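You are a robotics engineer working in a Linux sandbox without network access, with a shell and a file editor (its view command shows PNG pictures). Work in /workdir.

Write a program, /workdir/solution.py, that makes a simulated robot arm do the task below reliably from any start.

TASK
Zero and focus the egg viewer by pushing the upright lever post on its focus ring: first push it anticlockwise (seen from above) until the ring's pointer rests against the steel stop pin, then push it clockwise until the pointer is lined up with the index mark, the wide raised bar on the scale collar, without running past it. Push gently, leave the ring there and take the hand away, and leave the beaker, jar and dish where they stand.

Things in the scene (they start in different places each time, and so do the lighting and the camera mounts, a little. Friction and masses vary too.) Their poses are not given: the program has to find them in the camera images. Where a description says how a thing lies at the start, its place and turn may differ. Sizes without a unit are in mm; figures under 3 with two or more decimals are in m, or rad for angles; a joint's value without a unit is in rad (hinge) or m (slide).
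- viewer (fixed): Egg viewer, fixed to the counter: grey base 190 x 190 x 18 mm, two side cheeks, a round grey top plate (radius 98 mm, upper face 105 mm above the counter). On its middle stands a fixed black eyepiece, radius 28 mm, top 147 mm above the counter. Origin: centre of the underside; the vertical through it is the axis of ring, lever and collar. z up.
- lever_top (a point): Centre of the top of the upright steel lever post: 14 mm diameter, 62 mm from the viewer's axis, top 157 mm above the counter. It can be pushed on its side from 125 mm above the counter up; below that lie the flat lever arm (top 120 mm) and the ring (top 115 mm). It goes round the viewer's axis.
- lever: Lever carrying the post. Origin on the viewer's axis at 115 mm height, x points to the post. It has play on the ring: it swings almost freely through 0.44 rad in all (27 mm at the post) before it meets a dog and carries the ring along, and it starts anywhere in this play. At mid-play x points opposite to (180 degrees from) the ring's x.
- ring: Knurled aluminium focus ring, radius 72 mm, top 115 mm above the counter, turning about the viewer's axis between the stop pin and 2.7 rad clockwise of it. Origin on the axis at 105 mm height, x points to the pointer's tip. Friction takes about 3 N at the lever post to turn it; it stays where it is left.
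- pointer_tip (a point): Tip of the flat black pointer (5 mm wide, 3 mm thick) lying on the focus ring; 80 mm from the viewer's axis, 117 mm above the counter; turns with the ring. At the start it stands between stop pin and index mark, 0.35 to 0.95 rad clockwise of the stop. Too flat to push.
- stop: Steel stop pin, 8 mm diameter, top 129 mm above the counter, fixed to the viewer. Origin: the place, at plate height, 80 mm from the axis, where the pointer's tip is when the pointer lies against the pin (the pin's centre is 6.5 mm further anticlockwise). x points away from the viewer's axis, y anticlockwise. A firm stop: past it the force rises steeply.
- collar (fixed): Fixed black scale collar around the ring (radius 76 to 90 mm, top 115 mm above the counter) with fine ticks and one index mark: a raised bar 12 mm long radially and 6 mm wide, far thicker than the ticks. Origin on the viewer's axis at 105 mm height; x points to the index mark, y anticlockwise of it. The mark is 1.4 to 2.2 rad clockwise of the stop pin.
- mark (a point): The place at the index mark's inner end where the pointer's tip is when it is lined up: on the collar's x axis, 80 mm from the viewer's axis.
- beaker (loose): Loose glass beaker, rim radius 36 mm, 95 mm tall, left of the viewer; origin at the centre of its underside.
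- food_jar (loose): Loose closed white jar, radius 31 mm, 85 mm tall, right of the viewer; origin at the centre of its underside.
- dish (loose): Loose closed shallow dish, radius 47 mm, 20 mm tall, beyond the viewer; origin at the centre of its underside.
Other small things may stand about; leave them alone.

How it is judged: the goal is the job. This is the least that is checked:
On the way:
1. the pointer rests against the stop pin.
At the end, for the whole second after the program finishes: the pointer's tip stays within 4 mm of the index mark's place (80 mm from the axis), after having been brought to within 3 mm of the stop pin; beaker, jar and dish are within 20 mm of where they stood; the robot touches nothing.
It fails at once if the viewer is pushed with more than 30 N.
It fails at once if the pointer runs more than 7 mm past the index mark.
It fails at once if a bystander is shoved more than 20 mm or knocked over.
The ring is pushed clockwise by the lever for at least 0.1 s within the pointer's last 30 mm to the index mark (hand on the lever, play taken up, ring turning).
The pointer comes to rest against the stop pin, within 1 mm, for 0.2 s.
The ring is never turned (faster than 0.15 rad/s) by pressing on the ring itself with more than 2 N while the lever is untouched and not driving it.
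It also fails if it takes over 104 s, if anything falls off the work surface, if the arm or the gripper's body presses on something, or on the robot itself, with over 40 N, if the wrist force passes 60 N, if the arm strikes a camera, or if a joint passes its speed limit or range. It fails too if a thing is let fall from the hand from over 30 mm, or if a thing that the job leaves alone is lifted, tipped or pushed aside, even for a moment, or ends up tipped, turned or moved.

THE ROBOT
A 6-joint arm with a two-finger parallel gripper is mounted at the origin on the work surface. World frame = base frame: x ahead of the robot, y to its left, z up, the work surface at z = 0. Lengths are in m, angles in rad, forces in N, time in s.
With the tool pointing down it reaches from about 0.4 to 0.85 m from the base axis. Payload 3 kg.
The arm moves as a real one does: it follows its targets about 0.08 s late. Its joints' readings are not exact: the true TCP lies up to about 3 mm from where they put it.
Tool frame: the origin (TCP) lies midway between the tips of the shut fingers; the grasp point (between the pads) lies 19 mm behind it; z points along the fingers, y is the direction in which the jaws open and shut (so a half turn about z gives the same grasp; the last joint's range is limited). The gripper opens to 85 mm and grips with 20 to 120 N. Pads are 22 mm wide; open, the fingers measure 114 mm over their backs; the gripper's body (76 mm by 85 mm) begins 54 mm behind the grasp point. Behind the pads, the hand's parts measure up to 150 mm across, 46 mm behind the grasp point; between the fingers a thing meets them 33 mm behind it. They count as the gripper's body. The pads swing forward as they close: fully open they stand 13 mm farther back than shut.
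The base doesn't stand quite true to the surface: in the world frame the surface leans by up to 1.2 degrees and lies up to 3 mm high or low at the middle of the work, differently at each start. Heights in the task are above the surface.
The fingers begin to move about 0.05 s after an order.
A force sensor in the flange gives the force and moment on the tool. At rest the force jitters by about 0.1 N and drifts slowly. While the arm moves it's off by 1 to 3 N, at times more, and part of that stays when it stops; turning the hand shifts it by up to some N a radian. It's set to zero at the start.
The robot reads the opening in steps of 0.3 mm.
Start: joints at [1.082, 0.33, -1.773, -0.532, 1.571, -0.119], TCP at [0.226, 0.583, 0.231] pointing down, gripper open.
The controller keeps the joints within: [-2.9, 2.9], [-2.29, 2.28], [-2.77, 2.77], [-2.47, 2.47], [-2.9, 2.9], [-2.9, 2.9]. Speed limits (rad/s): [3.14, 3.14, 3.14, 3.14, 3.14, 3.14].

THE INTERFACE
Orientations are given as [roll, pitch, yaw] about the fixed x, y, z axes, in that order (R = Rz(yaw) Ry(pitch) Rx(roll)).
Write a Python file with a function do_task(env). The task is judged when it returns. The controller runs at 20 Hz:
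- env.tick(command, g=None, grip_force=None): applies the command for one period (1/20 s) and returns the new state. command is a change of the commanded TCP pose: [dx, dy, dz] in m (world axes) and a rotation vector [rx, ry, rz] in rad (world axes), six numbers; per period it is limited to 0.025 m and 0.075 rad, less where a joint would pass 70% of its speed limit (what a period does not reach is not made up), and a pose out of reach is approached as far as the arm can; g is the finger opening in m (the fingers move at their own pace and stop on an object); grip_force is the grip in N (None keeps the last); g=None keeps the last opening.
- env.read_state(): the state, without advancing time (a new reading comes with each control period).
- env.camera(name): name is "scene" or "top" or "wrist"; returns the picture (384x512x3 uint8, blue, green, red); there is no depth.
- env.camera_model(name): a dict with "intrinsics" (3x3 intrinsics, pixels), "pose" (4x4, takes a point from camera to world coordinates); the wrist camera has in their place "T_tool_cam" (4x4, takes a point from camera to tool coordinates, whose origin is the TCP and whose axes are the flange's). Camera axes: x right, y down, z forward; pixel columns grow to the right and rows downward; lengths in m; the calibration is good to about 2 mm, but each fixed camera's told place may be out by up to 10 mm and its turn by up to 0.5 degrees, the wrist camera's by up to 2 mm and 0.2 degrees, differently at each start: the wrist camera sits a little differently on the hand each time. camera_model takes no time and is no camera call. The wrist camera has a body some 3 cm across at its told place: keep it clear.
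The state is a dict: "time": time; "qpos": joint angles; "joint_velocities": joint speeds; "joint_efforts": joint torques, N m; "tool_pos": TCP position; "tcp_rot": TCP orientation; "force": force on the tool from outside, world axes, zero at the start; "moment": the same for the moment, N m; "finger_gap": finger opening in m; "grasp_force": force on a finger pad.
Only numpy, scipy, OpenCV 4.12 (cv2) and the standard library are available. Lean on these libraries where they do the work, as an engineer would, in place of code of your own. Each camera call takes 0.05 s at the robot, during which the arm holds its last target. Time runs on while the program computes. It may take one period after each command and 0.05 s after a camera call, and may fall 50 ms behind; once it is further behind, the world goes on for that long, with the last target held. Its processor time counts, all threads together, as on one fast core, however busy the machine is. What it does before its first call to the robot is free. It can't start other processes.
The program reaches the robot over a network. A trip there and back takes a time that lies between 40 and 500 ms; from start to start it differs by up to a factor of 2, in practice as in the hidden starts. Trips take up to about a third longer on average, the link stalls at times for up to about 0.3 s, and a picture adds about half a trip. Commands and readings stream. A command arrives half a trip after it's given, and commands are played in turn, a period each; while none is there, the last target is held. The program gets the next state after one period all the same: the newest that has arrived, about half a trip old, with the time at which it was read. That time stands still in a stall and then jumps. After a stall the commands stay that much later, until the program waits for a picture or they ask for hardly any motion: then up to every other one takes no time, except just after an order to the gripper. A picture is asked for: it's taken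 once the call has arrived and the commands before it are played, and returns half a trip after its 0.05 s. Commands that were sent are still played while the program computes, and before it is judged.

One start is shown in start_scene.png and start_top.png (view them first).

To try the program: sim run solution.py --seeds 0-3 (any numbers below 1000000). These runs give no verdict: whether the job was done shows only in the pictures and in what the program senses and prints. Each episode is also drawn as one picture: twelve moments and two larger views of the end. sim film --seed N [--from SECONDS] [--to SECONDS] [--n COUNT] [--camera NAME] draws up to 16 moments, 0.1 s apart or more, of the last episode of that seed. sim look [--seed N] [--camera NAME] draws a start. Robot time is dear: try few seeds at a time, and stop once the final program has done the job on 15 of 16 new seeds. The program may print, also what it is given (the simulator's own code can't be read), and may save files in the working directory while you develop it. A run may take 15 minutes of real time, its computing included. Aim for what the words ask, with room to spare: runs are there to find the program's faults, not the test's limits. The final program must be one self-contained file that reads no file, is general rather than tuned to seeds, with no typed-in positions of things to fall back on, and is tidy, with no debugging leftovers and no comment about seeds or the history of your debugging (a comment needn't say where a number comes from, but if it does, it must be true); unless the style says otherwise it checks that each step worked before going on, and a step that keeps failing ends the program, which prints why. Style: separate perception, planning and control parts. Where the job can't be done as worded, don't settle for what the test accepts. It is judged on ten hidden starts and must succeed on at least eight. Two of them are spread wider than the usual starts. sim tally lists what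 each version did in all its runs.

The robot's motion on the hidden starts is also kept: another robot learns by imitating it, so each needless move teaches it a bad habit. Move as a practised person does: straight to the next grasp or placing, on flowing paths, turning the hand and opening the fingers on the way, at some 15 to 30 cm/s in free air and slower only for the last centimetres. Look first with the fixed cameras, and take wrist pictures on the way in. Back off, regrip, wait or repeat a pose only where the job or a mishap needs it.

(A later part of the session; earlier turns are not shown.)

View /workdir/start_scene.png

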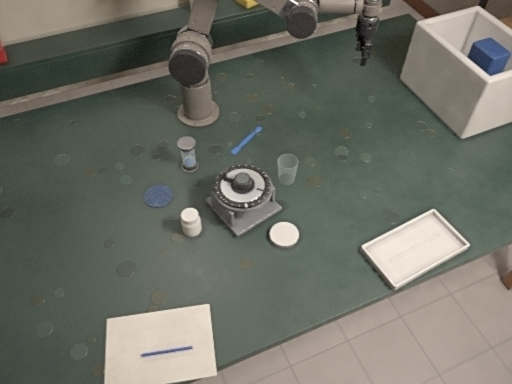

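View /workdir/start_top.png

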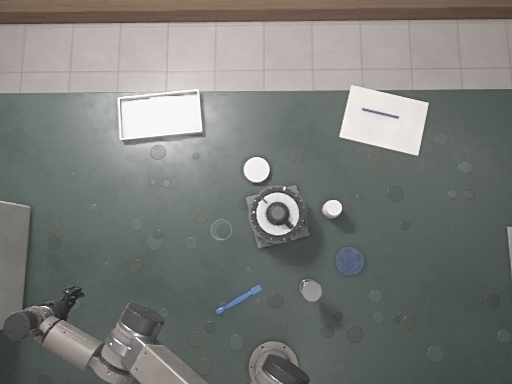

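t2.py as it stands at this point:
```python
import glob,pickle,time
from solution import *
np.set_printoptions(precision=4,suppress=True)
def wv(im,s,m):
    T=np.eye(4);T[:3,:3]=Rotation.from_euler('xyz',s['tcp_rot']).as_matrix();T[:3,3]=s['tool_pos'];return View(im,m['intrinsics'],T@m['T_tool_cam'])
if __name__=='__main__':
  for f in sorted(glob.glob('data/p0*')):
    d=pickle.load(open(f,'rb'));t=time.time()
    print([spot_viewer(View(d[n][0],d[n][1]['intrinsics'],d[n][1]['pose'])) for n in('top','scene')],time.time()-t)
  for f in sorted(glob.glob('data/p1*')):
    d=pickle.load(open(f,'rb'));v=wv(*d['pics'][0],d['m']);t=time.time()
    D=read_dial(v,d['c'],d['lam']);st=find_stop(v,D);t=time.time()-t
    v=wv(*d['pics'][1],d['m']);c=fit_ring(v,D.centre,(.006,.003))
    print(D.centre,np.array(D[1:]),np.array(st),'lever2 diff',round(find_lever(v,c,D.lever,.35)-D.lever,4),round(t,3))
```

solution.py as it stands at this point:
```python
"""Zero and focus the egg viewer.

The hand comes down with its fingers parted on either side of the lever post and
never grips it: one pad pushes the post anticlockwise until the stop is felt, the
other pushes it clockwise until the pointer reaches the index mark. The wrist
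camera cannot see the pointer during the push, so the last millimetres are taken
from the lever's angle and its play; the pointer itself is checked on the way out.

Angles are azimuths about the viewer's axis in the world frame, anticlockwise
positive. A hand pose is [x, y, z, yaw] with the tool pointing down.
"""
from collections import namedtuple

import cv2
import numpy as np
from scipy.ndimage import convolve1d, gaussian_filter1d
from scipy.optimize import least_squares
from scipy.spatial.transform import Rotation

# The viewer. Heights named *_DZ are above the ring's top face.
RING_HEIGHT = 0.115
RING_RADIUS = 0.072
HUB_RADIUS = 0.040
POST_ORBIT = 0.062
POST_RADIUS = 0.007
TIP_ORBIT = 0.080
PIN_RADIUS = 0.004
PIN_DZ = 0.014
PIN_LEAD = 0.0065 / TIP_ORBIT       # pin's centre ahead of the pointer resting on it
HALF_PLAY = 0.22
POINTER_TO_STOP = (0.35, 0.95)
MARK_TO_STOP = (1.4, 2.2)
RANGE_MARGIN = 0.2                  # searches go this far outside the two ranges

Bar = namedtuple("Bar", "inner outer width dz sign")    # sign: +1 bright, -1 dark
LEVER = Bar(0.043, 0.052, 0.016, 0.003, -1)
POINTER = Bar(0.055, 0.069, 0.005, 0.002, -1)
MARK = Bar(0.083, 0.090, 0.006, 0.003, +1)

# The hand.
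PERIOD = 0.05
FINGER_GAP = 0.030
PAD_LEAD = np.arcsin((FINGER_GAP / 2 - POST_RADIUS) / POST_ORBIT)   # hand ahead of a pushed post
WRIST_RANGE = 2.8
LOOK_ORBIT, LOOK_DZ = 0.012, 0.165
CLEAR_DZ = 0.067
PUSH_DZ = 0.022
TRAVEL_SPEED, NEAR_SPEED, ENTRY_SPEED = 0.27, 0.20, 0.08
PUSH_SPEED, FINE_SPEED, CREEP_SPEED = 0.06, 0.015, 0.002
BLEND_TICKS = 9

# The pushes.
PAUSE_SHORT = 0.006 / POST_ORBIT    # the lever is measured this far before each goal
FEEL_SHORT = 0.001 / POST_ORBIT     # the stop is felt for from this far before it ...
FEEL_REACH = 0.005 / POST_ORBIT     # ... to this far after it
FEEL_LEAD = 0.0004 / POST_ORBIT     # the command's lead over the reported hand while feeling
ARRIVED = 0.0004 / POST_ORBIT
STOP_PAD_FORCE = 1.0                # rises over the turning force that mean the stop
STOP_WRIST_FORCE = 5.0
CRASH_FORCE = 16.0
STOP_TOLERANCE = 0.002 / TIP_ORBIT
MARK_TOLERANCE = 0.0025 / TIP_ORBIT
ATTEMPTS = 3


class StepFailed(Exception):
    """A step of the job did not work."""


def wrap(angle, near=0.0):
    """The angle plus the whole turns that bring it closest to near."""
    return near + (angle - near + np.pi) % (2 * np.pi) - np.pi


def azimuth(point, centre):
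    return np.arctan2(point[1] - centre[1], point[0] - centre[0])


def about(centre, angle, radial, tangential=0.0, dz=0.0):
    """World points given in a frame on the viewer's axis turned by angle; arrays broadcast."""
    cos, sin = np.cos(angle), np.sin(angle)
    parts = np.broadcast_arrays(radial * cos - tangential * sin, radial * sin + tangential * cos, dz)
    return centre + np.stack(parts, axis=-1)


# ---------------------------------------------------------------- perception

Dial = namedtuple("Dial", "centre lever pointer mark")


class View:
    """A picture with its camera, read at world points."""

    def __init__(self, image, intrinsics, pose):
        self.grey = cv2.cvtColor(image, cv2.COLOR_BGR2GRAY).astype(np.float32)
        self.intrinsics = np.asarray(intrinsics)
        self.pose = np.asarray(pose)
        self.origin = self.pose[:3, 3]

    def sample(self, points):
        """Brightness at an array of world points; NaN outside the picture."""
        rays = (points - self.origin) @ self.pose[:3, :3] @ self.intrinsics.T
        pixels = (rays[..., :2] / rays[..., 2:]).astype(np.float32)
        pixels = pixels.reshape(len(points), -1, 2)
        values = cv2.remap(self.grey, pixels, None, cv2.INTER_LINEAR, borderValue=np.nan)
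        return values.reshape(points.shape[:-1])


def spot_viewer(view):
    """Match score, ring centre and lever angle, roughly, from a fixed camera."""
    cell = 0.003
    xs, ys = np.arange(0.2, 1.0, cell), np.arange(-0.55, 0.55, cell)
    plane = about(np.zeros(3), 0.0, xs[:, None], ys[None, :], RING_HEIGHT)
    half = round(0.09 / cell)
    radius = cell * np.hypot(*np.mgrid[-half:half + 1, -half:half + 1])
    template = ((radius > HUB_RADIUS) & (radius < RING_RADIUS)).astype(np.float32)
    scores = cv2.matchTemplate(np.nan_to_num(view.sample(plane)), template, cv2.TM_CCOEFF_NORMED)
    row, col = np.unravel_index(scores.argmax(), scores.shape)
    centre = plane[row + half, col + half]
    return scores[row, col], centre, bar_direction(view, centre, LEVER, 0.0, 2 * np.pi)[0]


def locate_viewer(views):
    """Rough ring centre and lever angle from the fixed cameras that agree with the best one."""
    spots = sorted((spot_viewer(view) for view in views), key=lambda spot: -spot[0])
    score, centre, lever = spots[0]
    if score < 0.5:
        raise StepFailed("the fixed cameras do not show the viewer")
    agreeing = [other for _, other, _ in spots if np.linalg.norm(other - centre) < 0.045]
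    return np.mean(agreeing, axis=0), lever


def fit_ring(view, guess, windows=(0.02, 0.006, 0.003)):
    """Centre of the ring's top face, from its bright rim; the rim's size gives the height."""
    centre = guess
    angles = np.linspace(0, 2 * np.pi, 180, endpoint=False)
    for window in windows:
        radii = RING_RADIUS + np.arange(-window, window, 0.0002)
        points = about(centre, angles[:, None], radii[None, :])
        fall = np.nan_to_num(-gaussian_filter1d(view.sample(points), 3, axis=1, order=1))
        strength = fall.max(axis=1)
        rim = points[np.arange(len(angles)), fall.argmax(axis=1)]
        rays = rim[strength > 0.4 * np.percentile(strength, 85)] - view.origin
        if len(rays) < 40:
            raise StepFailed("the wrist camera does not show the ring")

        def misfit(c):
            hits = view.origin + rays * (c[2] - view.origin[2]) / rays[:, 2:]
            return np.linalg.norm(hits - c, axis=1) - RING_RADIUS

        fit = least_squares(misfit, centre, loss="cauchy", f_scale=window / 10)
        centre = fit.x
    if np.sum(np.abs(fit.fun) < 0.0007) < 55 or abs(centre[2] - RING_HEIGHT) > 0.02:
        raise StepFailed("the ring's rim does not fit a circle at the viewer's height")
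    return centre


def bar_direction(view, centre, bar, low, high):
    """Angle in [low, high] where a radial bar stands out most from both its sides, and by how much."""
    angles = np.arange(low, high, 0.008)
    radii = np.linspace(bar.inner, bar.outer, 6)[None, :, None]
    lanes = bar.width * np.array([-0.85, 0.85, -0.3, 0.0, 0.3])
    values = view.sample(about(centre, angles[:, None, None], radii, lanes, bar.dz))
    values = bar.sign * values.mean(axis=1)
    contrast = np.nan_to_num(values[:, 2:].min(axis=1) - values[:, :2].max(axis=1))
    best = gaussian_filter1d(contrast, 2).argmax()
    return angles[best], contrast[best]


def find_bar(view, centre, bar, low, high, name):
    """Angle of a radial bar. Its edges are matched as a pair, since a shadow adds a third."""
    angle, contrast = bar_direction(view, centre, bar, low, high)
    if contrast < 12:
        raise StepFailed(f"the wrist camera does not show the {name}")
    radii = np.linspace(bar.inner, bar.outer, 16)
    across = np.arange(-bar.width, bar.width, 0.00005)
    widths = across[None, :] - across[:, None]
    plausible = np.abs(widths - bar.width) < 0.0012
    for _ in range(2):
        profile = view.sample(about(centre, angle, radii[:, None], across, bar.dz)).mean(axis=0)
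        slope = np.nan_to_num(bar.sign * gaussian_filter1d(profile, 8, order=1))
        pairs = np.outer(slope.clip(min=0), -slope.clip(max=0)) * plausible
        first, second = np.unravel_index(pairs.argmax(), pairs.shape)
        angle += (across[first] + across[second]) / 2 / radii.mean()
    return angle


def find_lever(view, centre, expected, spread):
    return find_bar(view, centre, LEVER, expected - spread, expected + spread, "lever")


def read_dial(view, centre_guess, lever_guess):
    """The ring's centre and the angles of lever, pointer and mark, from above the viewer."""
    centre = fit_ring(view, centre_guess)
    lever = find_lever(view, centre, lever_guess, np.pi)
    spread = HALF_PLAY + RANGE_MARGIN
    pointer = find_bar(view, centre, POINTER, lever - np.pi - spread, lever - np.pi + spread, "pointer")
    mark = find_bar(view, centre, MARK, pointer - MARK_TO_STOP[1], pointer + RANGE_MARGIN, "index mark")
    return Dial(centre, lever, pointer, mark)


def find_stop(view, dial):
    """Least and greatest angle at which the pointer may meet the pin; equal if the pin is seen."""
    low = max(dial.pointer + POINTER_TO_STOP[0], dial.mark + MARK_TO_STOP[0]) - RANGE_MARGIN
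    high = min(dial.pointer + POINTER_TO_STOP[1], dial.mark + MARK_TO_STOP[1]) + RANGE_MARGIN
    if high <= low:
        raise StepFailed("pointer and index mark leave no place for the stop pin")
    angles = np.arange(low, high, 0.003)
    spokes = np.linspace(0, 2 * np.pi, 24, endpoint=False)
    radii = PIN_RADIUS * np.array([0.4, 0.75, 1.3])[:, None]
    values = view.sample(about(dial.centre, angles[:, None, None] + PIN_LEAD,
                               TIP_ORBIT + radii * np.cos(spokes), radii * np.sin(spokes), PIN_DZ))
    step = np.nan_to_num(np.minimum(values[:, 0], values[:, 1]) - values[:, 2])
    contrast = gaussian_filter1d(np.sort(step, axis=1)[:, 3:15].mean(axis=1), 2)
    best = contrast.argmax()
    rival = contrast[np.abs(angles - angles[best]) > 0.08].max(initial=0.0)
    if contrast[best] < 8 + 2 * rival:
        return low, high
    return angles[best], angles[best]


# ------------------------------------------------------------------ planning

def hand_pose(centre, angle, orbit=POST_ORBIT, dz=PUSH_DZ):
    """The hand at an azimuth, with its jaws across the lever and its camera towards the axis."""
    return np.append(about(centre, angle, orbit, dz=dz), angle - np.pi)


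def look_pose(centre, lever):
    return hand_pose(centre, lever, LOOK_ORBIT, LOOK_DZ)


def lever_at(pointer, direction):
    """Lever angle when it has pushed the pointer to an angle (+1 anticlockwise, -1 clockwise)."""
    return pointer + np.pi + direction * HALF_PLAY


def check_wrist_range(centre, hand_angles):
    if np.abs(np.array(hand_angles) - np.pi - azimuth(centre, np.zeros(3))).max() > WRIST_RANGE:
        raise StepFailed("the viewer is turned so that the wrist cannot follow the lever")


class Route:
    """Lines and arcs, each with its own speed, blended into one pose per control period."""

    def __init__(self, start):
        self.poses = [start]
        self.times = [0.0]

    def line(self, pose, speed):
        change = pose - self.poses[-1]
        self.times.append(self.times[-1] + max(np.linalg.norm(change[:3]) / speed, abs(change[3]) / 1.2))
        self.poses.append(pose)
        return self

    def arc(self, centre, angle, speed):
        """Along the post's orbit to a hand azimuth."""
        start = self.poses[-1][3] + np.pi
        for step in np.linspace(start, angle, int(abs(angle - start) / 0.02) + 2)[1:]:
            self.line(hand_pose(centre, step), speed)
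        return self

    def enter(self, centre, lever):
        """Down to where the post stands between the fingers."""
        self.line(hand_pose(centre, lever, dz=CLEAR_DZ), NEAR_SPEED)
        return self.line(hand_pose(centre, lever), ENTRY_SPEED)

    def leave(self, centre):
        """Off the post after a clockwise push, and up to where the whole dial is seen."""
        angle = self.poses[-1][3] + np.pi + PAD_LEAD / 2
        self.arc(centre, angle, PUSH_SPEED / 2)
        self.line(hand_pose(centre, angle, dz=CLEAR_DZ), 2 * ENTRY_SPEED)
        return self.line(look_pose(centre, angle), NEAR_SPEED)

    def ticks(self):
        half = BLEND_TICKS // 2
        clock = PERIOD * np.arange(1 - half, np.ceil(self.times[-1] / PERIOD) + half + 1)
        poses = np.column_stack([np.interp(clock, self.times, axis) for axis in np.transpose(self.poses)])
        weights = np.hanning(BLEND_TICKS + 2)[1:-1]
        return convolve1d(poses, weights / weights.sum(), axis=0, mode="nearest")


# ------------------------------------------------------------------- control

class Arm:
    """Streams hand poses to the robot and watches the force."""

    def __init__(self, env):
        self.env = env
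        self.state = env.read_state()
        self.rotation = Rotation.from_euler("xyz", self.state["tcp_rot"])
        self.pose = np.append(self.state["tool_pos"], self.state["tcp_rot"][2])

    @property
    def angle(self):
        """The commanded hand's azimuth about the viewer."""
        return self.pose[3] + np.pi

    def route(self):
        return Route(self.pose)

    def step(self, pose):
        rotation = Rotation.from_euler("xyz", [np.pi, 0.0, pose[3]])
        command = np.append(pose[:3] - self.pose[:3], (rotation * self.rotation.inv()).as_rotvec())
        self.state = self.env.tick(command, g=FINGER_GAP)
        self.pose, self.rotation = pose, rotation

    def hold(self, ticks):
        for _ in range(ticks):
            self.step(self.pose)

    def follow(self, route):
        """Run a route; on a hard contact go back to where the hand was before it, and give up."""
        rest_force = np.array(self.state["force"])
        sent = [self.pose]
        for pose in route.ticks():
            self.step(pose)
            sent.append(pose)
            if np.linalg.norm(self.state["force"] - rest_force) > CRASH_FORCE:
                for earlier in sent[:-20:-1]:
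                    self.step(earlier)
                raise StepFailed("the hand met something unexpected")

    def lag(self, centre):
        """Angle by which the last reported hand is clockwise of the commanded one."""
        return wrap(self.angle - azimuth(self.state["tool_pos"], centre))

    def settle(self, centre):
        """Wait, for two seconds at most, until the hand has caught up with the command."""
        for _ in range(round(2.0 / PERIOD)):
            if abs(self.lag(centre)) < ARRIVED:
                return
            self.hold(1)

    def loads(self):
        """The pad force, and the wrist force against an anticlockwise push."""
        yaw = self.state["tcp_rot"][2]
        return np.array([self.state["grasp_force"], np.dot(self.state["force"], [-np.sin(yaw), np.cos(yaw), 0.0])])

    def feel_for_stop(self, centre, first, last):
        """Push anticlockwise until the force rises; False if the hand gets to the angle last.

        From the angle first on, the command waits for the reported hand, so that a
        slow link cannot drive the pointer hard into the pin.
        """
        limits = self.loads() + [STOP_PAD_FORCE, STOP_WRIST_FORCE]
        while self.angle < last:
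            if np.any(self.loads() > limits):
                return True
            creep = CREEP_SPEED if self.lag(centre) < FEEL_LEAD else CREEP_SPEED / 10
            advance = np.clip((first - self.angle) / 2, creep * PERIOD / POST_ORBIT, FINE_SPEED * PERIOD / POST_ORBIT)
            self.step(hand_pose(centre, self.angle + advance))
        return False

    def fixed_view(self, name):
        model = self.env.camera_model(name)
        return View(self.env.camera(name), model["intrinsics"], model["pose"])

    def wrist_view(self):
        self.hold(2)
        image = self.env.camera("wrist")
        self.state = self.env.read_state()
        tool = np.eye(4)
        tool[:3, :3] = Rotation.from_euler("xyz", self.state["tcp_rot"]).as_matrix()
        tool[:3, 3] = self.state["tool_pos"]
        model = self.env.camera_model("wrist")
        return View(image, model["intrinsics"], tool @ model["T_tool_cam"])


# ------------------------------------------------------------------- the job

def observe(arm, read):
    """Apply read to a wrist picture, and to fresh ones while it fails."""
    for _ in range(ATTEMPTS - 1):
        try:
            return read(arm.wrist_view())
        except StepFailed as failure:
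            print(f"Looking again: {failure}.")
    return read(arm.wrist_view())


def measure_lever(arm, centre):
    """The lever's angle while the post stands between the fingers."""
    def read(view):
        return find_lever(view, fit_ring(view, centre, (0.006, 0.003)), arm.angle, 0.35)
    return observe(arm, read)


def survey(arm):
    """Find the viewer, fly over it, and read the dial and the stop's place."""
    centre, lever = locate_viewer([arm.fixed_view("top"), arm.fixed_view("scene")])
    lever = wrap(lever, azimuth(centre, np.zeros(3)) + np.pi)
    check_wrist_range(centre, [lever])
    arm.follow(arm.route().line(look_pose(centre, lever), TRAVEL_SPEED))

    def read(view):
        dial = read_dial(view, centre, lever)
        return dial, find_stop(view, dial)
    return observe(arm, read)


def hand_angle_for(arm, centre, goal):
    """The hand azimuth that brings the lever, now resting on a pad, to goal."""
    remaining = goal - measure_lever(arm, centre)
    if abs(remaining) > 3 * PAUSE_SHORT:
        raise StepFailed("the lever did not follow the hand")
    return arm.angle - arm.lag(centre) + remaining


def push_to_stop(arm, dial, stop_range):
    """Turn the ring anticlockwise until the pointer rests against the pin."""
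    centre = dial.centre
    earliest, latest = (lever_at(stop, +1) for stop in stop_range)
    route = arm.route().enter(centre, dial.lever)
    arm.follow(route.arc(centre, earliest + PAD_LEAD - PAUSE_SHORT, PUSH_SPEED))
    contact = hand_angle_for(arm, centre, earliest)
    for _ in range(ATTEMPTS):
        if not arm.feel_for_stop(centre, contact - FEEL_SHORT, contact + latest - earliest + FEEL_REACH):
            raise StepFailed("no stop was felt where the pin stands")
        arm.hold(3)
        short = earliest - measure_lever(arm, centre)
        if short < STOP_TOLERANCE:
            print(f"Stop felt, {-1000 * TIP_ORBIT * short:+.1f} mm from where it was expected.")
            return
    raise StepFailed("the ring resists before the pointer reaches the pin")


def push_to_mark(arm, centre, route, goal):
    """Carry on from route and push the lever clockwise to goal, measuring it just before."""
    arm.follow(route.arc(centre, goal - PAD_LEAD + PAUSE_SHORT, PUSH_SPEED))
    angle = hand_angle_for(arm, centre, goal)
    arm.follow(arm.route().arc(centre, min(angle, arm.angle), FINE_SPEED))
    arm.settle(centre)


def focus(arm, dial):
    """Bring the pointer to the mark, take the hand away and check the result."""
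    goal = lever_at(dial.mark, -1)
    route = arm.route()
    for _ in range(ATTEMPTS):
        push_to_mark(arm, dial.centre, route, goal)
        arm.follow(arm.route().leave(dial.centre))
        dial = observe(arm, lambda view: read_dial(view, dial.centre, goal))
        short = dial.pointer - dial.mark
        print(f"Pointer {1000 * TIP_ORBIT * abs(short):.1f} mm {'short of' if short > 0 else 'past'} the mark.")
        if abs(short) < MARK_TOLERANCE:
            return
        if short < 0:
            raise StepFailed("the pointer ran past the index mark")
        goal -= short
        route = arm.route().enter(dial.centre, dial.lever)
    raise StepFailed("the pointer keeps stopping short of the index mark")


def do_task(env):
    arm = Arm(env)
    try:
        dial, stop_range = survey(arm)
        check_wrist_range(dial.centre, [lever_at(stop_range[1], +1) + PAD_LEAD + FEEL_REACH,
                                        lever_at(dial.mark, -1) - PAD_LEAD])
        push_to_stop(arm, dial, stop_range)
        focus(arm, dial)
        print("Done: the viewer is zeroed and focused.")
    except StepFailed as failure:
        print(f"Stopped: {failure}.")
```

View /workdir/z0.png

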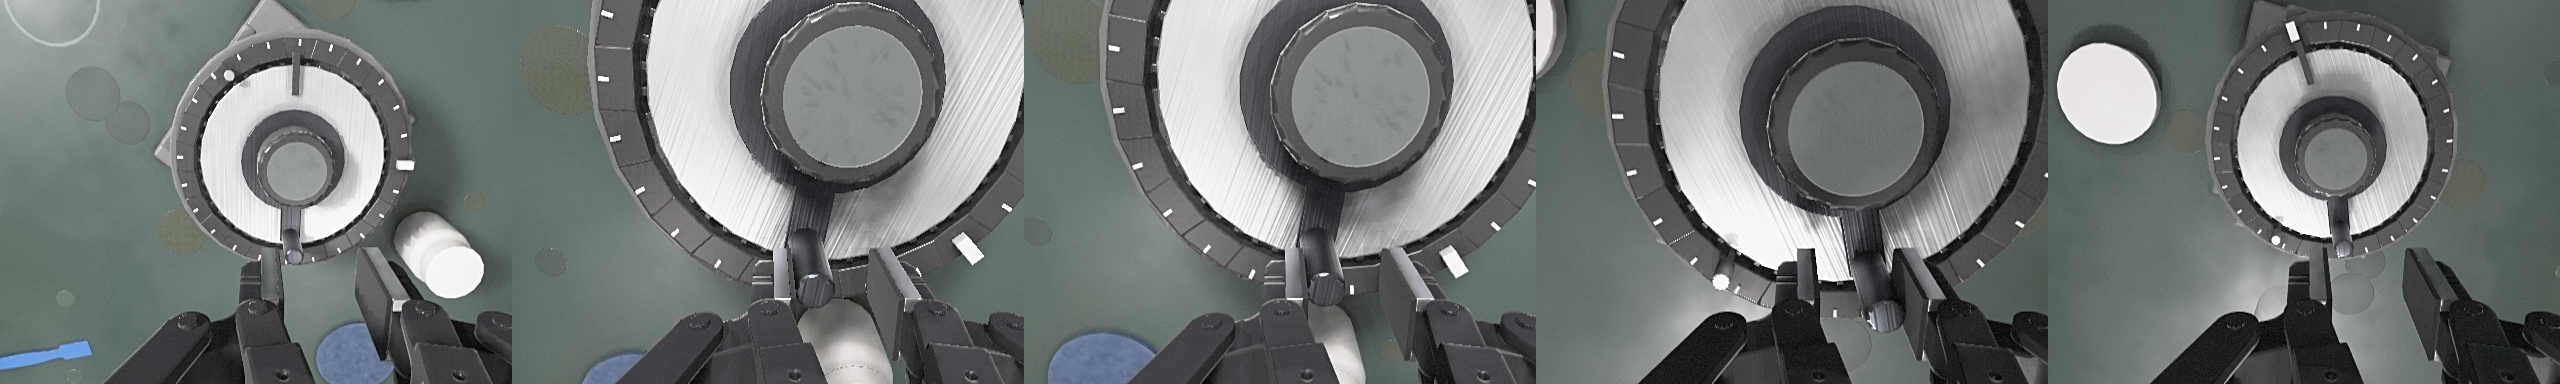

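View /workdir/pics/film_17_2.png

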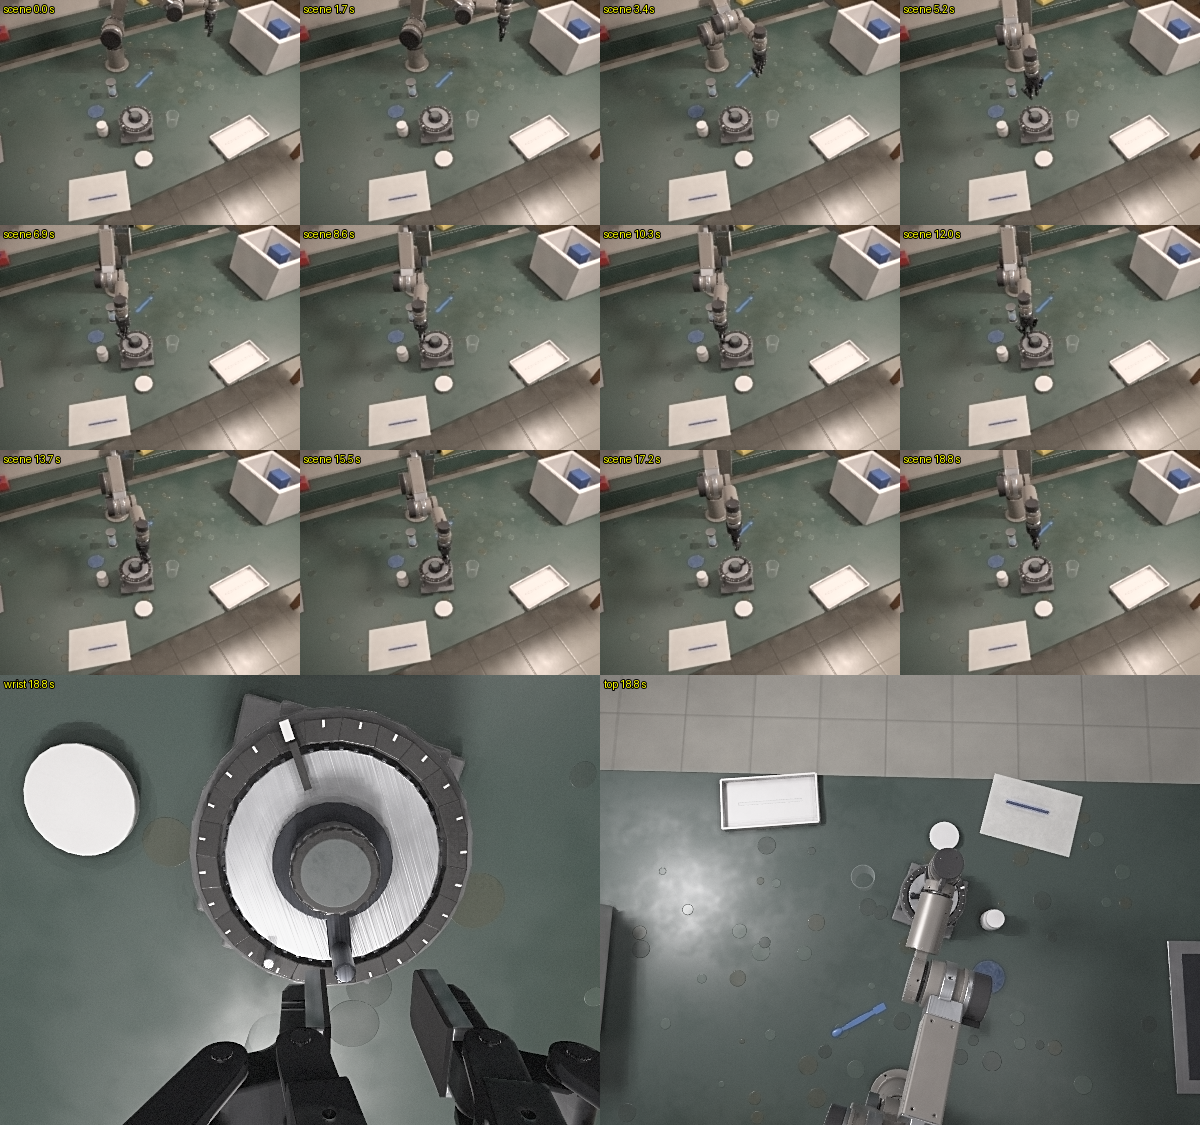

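```bash
cd /workdir; python3 - <<'E'
s=open('solution.py').read()
def sub(a,b):
    global s
    assert s.count(a)==1,a
    s=s.replace(a,b)
sub('CRASH_FORCE = 16.0','CRASH_PAD_FORCE = 9.0\nCRASH_LIFT_FORCE = 15.0')
sub('STOP_PAD_FORCE = 1.0','STOP_PAD_FORCE = 0.8')
sub('''        rest_force = np.array(self.state["force"])
''','')
sub('''            if np.linalg.norm(self.state["force"] - rest_force) > CRASH_FORCE:''','''            if self.state["grasp_force"] > CRASH_PAD_FORCE or self.state["force"][2] > CRASH_LIFT_FORCE:''')
sub('''        start = self.poses[-1][3] + np.pi
''','''        start = wrap(azimuth(self.poses[-1], centre), self.poses[-1][3] + np.pi)
''')
sub('''    def leave(self''','''    def ease_off(self, centre, direction):
        """Take the pad off the post without turning the hand, which would drag it along the post."""
        yaw = self.poses[-1][3]
        pose = hand_pose(centre, yaw + np.pi + direction * PAD_LEAD / 2)
        return self.line(np.append(pose[:3], yaw), PUSH_SPEED / 2)

    def leave(self''')
sub('''        angle = self.poses[-1][3] + np.pi + PAD_LEAD / 2
        self.arc(centre, angle, PUSH_SPEED / 2)
''','''        angle = self.poses[-1][3] + np.pi + PAD_LEAD / 2
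        self.ease_off(centre, +1)
''')
sub('''    route = arm.route()
''','''    route = arm.route().ease_off(dial.centre, -1)
''')
open('solution.py','w').write(s)
E
cat > t5.py <<'E'
import sys
from t2 import *
def load(f):
    L=pickle.load(open(f,'rb'))
    c,l=locate_viewer([View(p[1],L['m'][p[0]]['intrinsics'],L['m'][p[0]]['pose']) for p in L['pics'][:2]])
    return L,c,wrap(l,np.pi),[wv(p[1],p[2],L['m']['wrist']) for p in L['pics'][2:]]
if __name__=='__main__':
 for f in sorted(glob.glob('data/r_*'))[int(sys.argv[1]):]:
    L,c,l,V=load(f)
    if len(V)!=5: print(f,len(V));continue
    D=read_dial(V[0],c,l);st=find_stop(V[0],D);goal=lever_at(D.mark,-1);lv=[];cs=[]
    for v,p in zip(V[1:4],L['pics'][3:6]):
        cc=fit_ring(v,D.centre,(.006,.003));cs.append((cc-D.centre)*1e3);lv.append(find_lever(v,cc,wrap(p[2]['tcp_rot'][2])+np.pi,.35))
    E=read_dial(V[4],D.centre,goal)
    gf=max(s['grasp_force'] for _,s in L['ticks'])
    print(f[-9:-4],'c',D.centre.round(3),'stop %.2f mark %.2f'%(st[0],D.mark),'unsure' if st[0]!=st[1] else '','| pre %.1f stop %.1f pre %.1f | lever-goal %.1f play/2 %.3f dmark %.1f final %.1f'%(80*(lv[0]-lever_at(st[0],1)),80*(lv[1]-lever_at(st[0],1)),80*(lv[2]-goal),80*(E.lever-goal),E.pointer+np.pi-E.lever,80*(E.mark-D.mark),80*(E.pointer-E.mark)),cs[0].round(1),cs[2].round(1),'gf %.1f'%gf)
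E
cat solution.py rec.py > dev.py; sim run dev.py --seeds 3-7 | grep -v drawn;  python3 t5.py 2
```

```text
seed 3: ran (17.35 s)
  peaks (forces smoothed over 0.04 s; joint_speed as a share of its limit): {'wrist_N': 11.65, 'joint_speed': 0.35}
  printed:
    Stop felt, -1.0 mm from where it was expected.
    Pointer 2.3 mm past the mark.
    Done: the viewer is zeroed and focused.
    r_1799217781370220870
seed 4: ran (18.35 s)
  peaks (forces smoothed over 0.04 s; joint_speed as a share of its limit): {'wrist_N': 15.07, 'joint_speed': 0.35}
  printed:
    Stop felt, +1.9 mm from where it was expected.
    Pointer 0.2 mm short of the mark.
    Done: the viewer is zeroed and focused.
    r_1799217782762812937
seed 5: ran (16.49 s)
  peaks (forces smoothed over 0.04 s; joint_speed as a share of its limit): {'wrist_N': 13.32, 'joint_speed': 0.35}
  printed:
    Stop felt, +0.8 mm from where it was expected.
    Pointer 0.7 mm past the mark.
    Done: the viewer is zeroed and focused.
    r_1799217779527322301
seed 6: ran (18.14 s)
  peaks (forces smoothed over 0.04 s; joint_speed as a share of its limit): {'wrist_N': 11.72, 'joint_speed': 0.35}
  printed:
    Stop felt, +2.5 mm from where it was expected.
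    Pointer 0.4 mm past the mark.
    Done: the viewer is zeroed and focused.
    r_1799217784667583522
seed 7: ran (15.86 s)
  peaks (forces smoothed over 0.04 s; joint_speed as a share of its limit): {'wrist_N': 12.26, 'joint_speed': 0.34}
  printed:
    Stop felt, +0.1 mm from where it was expected.
    Pointer 4.0 mm past the mark.
    Stopped: the pointer ran past the index mark.
    r_1799217798632117899
5 run
data/r_1799217703042914542.pkl 3
06522 c [0.559 0.051 0.112] stop 1.56 mark -0.30  | pre -11.8 stop 2.3 pre 11.2 | lever-goal 0.1 play/2 0.225 dmark -0.2 final 0.7 [1.9 2.  1.3] [1.2 2.8 2. ] gf 6.4
24555 c [ 0.587 -0.098  0.109] stop 0.88 mark -1.28  | pre -10.5 stop 0.7 pre 12.8 | lever-goal -0.9 play/2 0.215 dmark -0.2 final -1.1 [3.9 1.  3. ] [1.3 5.4 2.9] gf 6.1
22301 c [0.475 0.111 0.111] stop 1.03 mark -1.13  | pre -6.3 stop 0.9 pre 7.7 | lever-goal -0.5 play/2 0.218 dmark 0.0 final -0.7 [1.1 3.  2.1] [-2.2  2.4  2.5] gf 5.6
20870 c [ 0.497 -0.001  0.107] stop 1.28 mark -0.81  | pre -9.3 stop -1.0 pre 10.1 | lever-goal -0.3 play/2 0.195 dmark 0.0 final -2.3 [2.5 2.  3.1] [0.1 1.7 2.6] gf 4.5
12937 c [ 0.504 -0.     0.114] stop 0.87 mark -1.19  | pre -7.8 stop 1.9 pre 10.4 | lever-goal -0.6 play/2 0.232 dmark 0.2 final 0.2 [1.6 0.9 1.5] [0.3 3.  2. ] gf 5.2
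83522 c [0.552 0.021 0.116] stop 1.10 mark -0.83  | pre -7.9 stop 2.5 pre 11.5 | lever-goal -1.9 play/2 0.238 dmark -0.1 final -0.4 [2.  1.5 1.1] [-0.7  2.7  1.8] gf 5.4
17899 c [0.551 0.19  0.116] stop 0.99 mark -0.56  | pre -8.3 stop 0.1 pre 12.4 | lever-goal -1.5 play/2 0.188 dmark -0.1 final -4.0 [1.4 1.8 2.1] [-0.1  4.2  2.1] gf 4.5
```

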